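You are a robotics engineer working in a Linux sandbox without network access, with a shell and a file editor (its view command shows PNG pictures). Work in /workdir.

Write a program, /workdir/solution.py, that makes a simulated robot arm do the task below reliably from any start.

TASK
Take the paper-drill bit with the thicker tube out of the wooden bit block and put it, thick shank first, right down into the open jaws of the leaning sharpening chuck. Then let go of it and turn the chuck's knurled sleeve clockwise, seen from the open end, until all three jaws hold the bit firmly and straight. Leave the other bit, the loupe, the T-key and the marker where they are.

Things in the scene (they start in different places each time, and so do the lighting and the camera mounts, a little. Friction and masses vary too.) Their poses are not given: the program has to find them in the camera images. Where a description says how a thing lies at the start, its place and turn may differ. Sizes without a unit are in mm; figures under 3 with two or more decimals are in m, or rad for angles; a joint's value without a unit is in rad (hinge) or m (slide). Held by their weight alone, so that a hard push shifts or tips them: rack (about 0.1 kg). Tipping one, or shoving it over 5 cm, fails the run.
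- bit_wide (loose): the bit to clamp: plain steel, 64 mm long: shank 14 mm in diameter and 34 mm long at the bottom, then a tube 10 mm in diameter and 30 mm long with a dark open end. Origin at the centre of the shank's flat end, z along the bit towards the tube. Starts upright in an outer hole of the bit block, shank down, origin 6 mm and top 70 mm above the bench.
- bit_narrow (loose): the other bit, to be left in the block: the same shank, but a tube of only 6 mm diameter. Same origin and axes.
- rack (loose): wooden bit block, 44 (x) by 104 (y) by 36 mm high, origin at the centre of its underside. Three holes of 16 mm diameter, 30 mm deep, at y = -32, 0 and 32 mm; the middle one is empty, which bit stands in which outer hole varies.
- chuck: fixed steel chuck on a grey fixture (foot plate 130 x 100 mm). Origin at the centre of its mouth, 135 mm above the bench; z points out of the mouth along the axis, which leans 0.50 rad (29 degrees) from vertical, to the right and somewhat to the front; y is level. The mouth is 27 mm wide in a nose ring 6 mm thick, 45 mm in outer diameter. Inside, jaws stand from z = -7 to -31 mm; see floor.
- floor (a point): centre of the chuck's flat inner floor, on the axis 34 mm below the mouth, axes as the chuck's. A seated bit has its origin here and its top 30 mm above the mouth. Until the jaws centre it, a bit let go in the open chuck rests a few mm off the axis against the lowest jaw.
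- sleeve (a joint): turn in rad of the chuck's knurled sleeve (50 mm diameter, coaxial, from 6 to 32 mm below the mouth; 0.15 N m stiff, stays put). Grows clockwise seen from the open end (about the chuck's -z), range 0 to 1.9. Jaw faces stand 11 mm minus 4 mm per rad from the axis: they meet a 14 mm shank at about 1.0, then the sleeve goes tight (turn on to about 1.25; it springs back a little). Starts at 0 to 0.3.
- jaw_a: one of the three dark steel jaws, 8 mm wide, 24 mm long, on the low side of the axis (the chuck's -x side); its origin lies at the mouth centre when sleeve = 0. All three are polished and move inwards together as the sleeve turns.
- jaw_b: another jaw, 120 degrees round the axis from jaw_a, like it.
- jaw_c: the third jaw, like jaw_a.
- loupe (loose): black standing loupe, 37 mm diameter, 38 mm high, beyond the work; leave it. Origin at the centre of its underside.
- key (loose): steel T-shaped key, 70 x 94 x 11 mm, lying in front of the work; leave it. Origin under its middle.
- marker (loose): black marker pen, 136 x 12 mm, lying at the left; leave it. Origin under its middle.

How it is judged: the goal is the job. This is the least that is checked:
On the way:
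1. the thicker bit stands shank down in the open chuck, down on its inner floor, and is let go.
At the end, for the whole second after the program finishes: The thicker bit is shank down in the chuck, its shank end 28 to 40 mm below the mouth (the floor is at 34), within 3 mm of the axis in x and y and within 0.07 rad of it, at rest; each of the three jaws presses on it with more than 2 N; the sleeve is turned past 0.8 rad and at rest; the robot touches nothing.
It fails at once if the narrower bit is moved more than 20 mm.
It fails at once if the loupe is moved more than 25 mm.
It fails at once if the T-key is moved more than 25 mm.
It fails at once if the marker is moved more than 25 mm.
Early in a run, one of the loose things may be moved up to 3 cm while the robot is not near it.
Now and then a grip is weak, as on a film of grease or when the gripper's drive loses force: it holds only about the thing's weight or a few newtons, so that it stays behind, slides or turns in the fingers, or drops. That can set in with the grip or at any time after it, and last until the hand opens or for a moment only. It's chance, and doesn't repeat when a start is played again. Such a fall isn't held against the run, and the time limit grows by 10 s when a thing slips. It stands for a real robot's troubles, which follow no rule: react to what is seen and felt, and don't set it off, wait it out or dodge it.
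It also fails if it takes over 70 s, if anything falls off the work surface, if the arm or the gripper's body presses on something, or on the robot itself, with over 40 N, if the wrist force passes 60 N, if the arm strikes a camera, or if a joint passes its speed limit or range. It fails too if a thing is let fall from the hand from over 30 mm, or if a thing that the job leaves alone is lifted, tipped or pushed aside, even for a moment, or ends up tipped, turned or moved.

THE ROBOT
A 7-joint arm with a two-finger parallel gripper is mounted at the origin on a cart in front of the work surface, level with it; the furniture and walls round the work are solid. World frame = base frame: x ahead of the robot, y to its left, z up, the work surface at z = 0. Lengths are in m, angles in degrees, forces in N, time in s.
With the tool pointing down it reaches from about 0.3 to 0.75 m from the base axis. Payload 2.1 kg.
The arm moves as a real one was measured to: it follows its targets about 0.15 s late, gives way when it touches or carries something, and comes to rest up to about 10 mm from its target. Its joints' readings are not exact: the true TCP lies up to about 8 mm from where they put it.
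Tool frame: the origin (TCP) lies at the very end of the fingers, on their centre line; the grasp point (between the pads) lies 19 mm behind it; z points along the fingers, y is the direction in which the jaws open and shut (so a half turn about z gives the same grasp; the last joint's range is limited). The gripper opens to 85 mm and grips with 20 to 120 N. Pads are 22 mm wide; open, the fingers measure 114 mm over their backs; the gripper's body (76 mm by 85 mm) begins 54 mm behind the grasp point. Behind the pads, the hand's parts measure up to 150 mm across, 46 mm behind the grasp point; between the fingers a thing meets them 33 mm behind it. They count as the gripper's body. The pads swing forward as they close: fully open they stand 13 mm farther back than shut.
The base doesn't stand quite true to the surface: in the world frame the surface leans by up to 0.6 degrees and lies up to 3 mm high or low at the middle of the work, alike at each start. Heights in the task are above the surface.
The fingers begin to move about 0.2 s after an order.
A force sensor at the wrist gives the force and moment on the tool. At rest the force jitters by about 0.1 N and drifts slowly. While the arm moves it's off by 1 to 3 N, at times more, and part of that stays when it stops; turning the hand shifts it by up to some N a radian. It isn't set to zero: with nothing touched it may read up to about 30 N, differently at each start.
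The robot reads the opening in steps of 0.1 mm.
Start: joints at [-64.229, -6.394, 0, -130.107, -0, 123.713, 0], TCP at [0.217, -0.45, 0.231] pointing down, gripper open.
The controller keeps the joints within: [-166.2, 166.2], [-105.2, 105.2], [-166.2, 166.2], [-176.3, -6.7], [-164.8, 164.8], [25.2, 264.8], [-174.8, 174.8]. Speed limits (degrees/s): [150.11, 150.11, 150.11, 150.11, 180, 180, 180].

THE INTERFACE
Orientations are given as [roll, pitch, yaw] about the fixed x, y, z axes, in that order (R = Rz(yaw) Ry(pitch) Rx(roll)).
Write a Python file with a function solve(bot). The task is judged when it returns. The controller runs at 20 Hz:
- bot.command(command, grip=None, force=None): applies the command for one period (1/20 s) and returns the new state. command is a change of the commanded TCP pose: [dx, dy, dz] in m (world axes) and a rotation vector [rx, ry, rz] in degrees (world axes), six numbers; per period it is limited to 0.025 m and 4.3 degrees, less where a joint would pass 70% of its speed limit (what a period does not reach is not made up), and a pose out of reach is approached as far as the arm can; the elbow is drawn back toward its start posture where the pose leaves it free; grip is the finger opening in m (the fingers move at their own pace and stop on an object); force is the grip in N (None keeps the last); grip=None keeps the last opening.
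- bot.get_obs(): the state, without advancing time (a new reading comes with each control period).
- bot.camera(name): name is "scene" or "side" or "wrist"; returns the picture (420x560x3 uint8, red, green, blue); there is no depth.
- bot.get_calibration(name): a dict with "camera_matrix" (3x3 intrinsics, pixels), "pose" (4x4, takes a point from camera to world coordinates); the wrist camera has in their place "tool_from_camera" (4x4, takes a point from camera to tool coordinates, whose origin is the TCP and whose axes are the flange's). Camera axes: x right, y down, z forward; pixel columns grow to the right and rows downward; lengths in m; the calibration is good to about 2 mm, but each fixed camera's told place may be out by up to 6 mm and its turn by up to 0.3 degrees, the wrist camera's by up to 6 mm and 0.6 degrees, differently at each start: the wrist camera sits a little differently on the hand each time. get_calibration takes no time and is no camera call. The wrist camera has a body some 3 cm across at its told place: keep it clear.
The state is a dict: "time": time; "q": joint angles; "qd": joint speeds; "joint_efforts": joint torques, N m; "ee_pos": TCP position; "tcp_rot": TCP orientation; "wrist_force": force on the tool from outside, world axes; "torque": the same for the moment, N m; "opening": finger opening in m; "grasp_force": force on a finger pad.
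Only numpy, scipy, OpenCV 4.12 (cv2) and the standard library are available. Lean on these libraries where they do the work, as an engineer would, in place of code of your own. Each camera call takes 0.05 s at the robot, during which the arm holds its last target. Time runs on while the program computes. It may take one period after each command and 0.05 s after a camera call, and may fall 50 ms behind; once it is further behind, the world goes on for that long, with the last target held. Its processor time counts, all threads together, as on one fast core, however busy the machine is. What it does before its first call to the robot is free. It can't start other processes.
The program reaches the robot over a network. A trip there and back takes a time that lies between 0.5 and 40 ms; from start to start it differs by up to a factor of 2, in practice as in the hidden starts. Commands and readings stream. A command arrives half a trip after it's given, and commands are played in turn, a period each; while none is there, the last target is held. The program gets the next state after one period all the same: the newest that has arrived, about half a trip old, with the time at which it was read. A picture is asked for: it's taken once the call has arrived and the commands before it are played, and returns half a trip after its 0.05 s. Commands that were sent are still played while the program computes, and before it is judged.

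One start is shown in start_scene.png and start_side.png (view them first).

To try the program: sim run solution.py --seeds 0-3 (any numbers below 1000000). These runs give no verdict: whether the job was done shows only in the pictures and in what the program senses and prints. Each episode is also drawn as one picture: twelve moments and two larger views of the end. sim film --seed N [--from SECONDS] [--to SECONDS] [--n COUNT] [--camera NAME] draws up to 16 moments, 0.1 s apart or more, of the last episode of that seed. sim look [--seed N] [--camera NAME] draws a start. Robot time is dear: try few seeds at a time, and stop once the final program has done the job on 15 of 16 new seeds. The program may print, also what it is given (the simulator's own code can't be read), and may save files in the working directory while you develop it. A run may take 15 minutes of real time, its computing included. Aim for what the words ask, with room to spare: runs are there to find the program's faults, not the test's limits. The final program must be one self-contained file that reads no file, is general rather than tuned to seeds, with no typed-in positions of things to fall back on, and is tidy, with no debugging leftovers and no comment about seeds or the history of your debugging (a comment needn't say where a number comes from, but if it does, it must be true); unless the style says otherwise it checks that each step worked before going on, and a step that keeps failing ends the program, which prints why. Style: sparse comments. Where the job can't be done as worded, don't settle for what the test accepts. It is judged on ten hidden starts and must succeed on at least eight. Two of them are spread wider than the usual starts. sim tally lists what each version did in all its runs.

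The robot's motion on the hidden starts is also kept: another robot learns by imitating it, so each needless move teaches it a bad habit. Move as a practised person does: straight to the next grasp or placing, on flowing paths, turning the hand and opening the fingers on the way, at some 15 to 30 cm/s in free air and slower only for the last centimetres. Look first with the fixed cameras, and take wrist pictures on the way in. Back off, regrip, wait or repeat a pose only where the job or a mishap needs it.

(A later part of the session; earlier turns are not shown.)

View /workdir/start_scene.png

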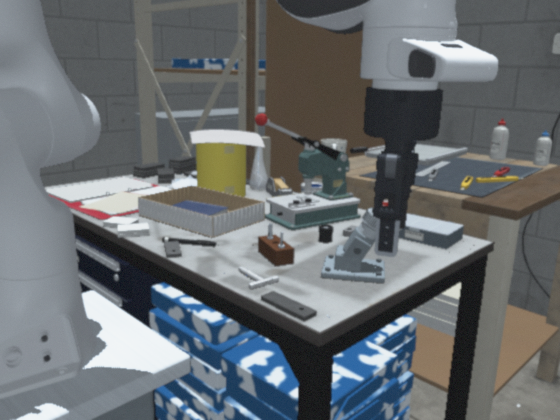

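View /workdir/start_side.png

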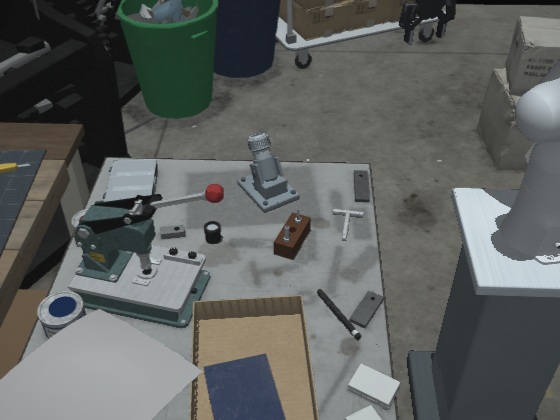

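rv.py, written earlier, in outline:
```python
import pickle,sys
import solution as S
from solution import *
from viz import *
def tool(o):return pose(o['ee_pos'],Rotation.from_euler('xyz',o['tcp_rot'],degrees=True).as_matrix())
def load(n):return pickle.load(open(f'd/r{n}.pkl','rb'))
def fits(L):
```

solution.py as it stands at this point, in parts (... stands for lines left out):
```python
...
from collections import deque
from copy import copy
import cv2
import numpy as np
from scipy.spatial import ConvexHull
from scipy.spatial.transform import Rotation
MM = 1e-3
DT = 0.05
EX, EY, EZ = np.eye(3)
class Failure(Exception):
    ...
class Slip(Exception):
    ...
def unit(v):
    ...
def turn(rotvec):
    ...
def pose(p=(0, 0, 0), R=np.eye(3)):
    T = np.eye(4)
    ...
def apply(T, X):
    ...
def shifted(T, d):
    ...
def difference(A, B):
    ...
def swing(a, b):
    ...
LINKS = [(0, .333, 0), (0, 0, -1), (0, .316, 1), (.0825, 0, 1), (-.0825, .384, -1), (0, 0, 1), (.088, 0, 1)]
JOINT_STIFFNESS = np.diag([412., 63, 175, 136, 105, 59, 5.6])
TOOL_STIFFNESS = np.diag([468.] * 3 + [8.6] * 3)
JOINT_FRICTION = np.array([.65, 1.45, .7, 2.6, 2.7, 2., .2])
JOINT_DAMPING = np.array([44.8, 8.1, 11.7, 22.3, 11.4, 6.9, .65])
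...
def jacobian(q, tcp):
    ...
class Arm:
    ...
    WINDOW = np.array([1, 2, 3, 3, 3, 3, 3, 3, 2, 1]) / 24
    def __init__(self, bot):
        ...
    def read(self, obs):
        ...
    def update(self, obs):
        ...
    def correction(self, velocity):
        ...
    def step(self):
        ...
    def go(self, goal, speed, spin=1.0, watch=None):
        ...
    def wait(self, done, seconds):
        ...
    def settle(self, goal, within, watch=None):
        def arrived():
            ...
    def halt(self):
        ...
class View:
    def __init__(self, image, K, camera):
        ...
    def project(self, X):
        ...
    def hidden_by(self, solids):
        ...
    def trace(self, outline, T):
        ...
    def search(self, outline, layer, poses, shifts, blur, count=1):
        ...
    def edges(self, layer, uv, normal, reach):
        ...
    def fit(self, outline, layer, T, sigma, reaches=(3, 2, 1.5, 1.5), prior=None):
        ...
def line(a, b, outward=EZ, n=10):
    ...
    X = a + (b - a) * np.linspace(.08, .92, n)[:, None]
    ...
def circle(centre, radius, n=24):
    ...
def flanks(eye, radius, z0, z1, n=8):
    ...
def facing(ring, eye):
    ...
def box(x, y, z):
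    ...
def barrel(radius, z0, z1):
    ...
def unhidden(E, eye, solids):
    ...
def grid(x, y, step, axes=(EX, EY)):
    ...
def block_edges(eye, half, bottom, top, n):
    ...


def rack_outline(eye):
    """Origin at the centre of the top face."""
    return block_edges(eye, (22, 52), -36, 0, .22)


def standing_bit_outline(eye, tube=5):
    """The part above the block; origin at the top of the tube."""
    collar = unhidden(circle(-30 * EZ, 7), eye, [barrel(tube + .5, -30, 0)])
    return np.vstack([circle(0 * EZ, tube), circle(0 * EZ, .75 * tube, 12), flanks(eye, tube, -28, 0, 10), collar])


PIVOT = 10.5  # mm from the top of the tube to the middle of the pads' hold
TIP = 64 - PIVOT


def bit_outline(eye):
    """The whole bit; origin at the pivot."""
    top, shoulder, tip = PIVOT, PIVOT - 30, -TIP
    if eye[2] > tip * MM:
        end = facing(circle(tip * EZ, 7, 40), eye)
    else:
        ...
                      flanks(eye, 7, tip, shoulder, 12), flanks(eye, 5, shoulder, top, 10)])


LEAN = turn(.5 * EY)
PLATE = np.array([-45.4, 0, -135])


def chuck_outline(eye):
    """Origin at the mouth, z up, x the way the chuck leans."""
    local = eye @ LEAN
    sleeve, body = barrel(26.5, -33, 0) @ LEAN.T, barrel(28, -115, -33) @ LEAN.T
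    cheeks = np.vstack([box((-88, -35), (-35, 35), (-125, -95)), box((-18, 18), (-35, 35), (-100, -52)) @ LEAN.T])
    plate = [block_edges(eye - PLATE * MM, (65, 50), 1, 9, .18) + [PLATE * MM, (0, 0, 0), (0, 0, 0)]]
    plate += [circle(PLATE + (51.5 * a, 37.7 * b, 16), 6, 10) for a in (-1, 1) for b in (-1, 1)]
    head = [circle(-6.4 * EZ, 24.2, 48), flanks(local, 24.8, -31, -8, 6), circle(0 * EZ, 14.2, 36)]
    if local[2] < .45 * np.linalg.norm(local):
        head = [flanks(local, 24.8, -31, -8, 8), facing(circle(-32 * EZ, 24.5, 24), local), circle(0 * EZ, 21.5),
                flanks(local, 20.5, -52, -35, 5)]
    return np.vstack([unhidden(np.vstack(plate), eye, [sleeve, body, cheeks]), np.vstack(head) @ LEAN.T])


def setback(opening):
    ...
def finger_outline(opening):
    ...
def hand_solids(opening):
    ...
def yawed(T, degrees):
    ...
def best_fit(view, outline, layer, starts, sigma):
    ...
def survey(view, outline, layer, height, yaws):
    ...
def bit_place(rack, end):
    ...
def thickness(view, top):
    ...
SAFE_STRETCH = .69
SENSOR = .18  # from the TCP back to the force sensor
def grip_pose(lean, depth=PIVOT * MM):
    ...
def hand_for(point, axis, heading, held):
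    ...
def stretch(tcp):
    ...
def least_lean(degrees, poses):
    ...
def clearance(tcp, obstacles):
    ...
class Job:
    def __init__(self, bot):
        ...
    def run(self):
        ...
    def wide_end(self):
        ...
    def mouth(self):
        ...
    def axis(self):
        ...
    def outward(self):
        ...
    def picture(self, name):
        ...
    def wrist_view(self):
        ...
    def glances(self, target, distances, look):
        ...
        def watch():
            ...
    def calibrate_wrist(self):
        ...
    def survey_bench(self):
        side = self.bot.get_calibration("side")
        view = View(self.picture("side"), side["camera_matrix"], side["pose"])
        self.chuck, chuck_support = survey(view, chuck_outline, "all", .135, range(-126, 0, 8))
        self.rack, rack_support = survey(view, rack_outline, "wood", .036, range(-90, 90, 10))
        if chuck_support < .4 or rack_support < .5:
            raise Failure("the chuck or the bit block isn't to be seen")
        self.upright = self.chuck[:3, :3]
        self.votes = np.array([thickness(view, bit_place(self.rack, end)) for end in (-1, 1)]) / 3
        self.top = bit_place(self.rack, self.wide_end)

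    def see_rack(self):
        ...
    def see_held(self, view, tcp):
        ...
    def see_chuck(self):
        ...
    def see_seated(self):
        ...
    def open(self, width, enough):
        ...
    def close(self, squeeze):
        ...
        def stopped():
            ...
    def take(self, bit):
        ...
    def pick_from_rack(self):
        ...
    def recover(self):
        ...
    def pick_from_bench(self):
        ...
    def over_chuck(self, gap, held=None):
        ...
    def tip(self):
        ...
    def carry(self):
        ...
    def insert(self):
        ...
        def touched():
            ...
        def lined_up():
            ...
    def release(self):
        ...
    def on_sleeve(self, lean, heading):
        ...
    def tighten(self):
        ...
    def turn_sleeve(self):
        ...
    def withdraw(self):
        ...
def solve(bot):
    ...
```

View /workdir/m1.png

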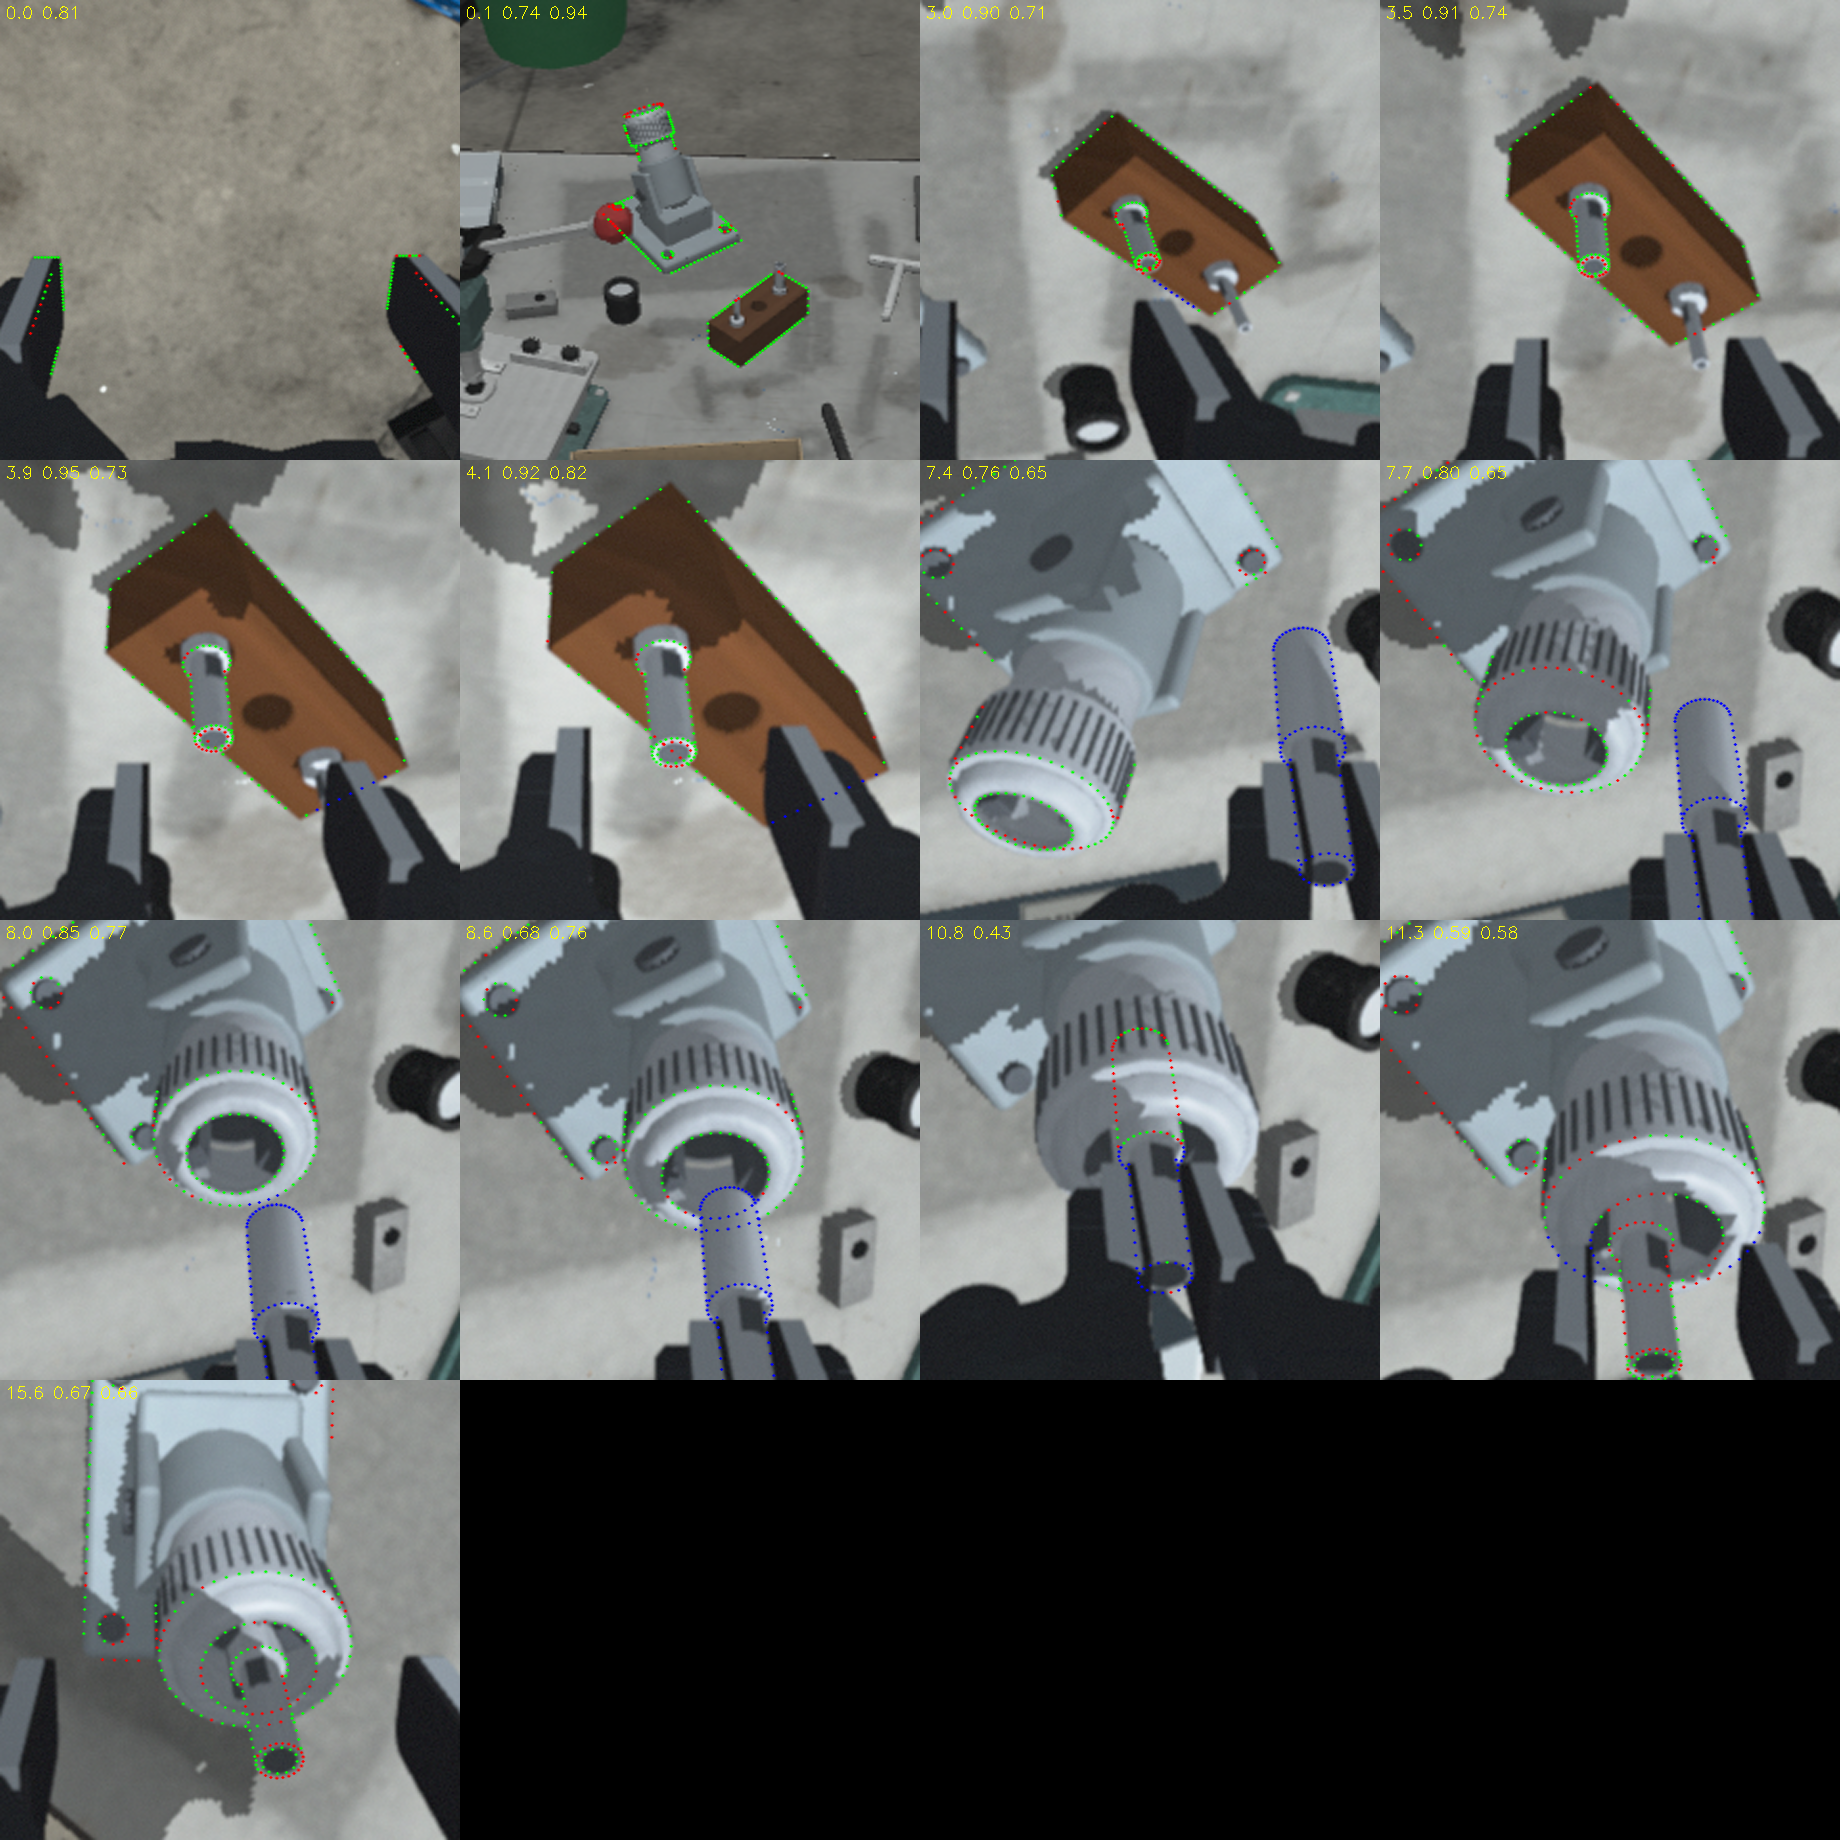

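```bash
cd /workdir; cat > ba2.py <<'E'
from rv import *
from scipy.optimize import least_squares
np.set_printoptions(precision=2)
names='u0 bu bv bz br ph pin pb rm rs zs rf zs2 rs2'.split();d0=np.array([-45.4,51.5,37.7,17,6,11,.5,1,14.2,24.4,-6.6,24.8,-8,24.8]);sd=np.array([2,2,2,3,1,3,.5,1,.7,.7,1,.4,1.5,.5])
def model(d,eye):
    u0,bu,bv,bz,br,ph,pin,pb,rm,rs,zs,rf,zs2,rs2=d;P=np.array([u0,0,-135]);local=eye@LEAN
    pl=block_edges(eye-np.array([-45.4,0,-135])*MM,(65,50),pb,ph,.18);pl[:,0,:2]-=pl[:,2,:2]*pin*MM*(pl[:,2,2:]>0)
    plate=[pl+[P*MM,(0,0,0),(0,0,0)]]+[circle(P+(bu*a,bv*b,bz),br,10) for a in(-1,1) for b in(-1,1)]
    near=(circle(0*EZ,1,48)[:,2]@local)>0
    head=[circle(zs*EZ,rs,48)[near],circle(zs2*EZ,rs2,48)[~near],flanks(local,rf,-30,-10,6),circle(0*EZ,rm,36)]
    return np.vstack(plate),np.vstack(head)@LEAN.T
sol=[barrel(26.5,-33,0)@LEAN.T,barrel(28,-115,-33)@LEAN.T,np.vstack([box((-88,-35),(-35,35),(-125,-95)),box((-18,18),(-35,35),(-100,-52))@LEAN.T])]
obs=[];runs=sys.argv[1:];C0=[];tips=[]
for r,n in enumerate(runs):
    L=load(n);Fs=[F for F in L['fits'] if F[1]=='chuck_outline' and L['pics'][F[0]][0]=='wrist'];m={a:t for a,t,_ in L['marks']}
    C0.append(Fs[3][7]);B=[F for F in L['fits'] if F[1]=='bit_outline' and F[-1]>.75 and L['pics'][F[0]][2]['time']<m['release']-.6][-3:]
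    o=[o[0] for o in L['obs'] if o[0]['time']<=m['release']][-1]
    tips.append(np.mean([apply(tool(o)@np.linalg.inv(tool(L['pics'][F[0]][2]))@F[7],-TIP*MM*EZ) for F in B],0))
    for F in Fs:
        _,im,a,b=L['pics'][F[0]];v=View(im,F[3],F[4]);v.clear=F[5];sp=np.linalg.norm(a['ee_pos']-b['ee_pos'])/.05
        eye=apply(np.linalg.inv(F[7]),v.camera[:3,3]);pl,_=model(d0,eye);k=unhidden(np.concatenate([pl,np.arange(len(pl))[:,None,None]*np.ones((1,1,3))],1),eye,sol)[:,3,0].astype(int)
        obs.append(dict(v=v,r=r,eye=eye,k=k,s=.5+sp*15+(a['time']>m['withdraw'])*1.,im=im,T0=F[7]))
N=len(d0);R=len(runs);x=np.r_[d0,np.zeros(6*R+6*len(obs))]
for j,o in enumerate(obs):x[N+6*R+6*j:][:3]=(o['T0'][:3,3]-C0[o['r']][:3,3])*1e3
U=np.array([1e-3]*3+[1/57.3]*3)
def geo(x,j):
    o=obs[j];pl,h=model(x[:N],o['eye']);return np.vstack([pl[o['k']],h]),shifted(C0[o['r']],(x[N+6*o['r']:][:6]+x[N+6*R+6*j:][:6])*U)
from scipy.sparse import lil_matrix
for reach in(4,3,2,2,1.5,1.5):
    M=[]
    for j,o in enumerate(obs):
        E,T=geo(x,j);X,uv,n=o['v'].trace(lambda e:E,T);off,ok,_=o['v'].edges('all',uv,n,reach);M.append((uv+n*off[:,None],n,ok))
    def one(x,j):
        E,T=geo(x,j);q,n,ok=M[j];return ((obs[j]['v'].project(apply(T,E[:,0]))-q)*n).sum(1)[ok]
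    def pri(x):
        return np.r_[(x[:N]-d0)/sd,np.concatenate([x[N+6*R+6*j:][:6]/([o['s']]*3+[.3]*3) for j,o in enumerate(obs)]),np.concatenate([x[N+6*r:][3:6]/1.5 for r in range(R)]),
          [((apply(np.linalg.inv(shifted(C0[r],x[N+6*r:][:6]*U)@pose(R=LEAN)),tips[r])[2]*1e3)+34.3)/.3 for r in range(R)]]
    for it in range(2):
        r0=pri(x);J=np.array([(pri(x+e*1e-3)-r0)/1e-3 for e in np.eye(len(x))]).T;H=J.T@J;g=J.T@r0
        for j,o in enumerate(obs):
            ix=np.r_[np.arange(N),N+6*o['r']+np.arange(6),N+6*R+6*j+np.arange(6)];r=one(x,j);Jj=np.array([(one(x+np.eye(len(x))[i]*1e-3,j)-r)/1e-3 for i in ix]).T
            w=.7/(1+(r/(.3*reach))**2);H[np.ix_(ix,ix)]+=Jj.T*w@Jj;g[ix]+=Jj.T@(w*r)
        x=x-np.linalg.solve(H,g)
print(dict(zip(names,x[:N].round(2).tolist())));print(x[N:N+6*R].reshape(-1,6),pri(x)[-R:]*.3);print(np.c_[x[N+6*R:].reshape(-1,6),[o['s'] for o in obs],[(abs(one(x,j))<.7).sum()/len(M[j][2]) for j in range(len(obs))]])
sheet([draw(o['im'],o['v'],[(lambda e:geo(x,j)[0],geo(x,j)[1],'all')],230,480) for j,o in enumerate(obs) if j%6>=2])
E
OMP_NUM_THREADS=1 python3 ba2.py 122111 229248 385752 635072
```

View /workdir/m1.png

```text
{'u0': -46.78, 'bu': 52.3, 'bv': 38.2, 'bz': 16.44, 'br': 6.12, 'ph': 9.99, 'pin': -0.05, 'pb': 0.62, 'rm': 14.56, 'rs': 24.83, 'zs': -6.19, 'rf': 25.65, 'zs2': -6.1, 'rs2': 24.57}
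[[ 0.54  1.90 -3.40 -0.67 -0.08  0.03]
 [ 1.58  2.36 -3.44 -0.59  0.10  0.14]
 [ 1.45  1.14 -1.53 -0.56 -0.18  0.70]
 [ 1.24  1.63 -1.82 -0.83  0.11 -0.12]] [-0.20  0.02 -0.07  0.09]
[[ 0.48  0.30  1.46  0.23 -0.02 -0.03  4.25  0.83]
 [ 0.06 -0.63  1.21  0.06 -0.03 -0.04  3.95  0.93]
 [-0.27 -0.55  1.12  0.05 -0.06 -0.05  4.42  0.89]
 [ 0.17 -0.48  0.64  0.03  0.04  0.00  1.50  0.80]
 [ 0.38 -0.05  0.71  0.12  0.03  0.03  0.71  0.70]
 [-0.62 -2.31  0.25 -0.52  0.04  0.09  2.58  0.90]
 [ 1.77 -0.01 -0.51  0.27 -0.18 -0.06  4.13  0.78]
 [-0.01 -0.36  0.02 -0.04 -0.04 -0.03  3.85  0.70]
 [-0.25 -0.20 -0.39 -0.05  0.18  0.04  1.50  0.74]
 [-0.23 -0.22  0.03 -0.05  0.20  0.03  1.76  0.67]
 [ 0.01  0.25  0.13 -0.02  0.16  0.10  0.61  0.57]
 [-0.07 -1.74 -1.44 -0.13 -0.31 -0.07  2.02  0.78]
 [ 1.78 -0.11 -1.37  0.16 -0.41 -0.11  3.88  0.67]
 [ 1.14  0.53 -2.23  0.24 -0.23 -0.13  3.97  0.73]
 [-0.72  0.09 -0.07 -0.03  0.41  0.09  1.16  0.72]
 [-0.40  0.06 -0.03 -0.03  0.37  0.17  1.44  0.64]
 [ 0.19 -0.04  0.42  0.12  0.29  0.18  0.53  0.50]
 [-0.41 -1.65 -2.49 -0.48 -0.45 -0.17  2.15  0.66]
 [-0.36  1.29  0.10  0.11 -0.16 -0.04  4.86  0.76]
 [-0.05 -0.25 -0.69  0.07 -0.05 -0.08  3.24  0.82]
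 [-0.30 -0.10 -1.25  0.06  0.05 -0.02  3.04  0.81]
 [-0.24 -0.12 -0.49  0.05  0.03  0.03  1.09  0.74]
 [ 0.13  0.32 -0.03  0.09  0.00  0.03  0.61  0.62]
 [-1.25 -1.56 -0.72 -0.42  0.12  0.07  2.00  0.72]]
```

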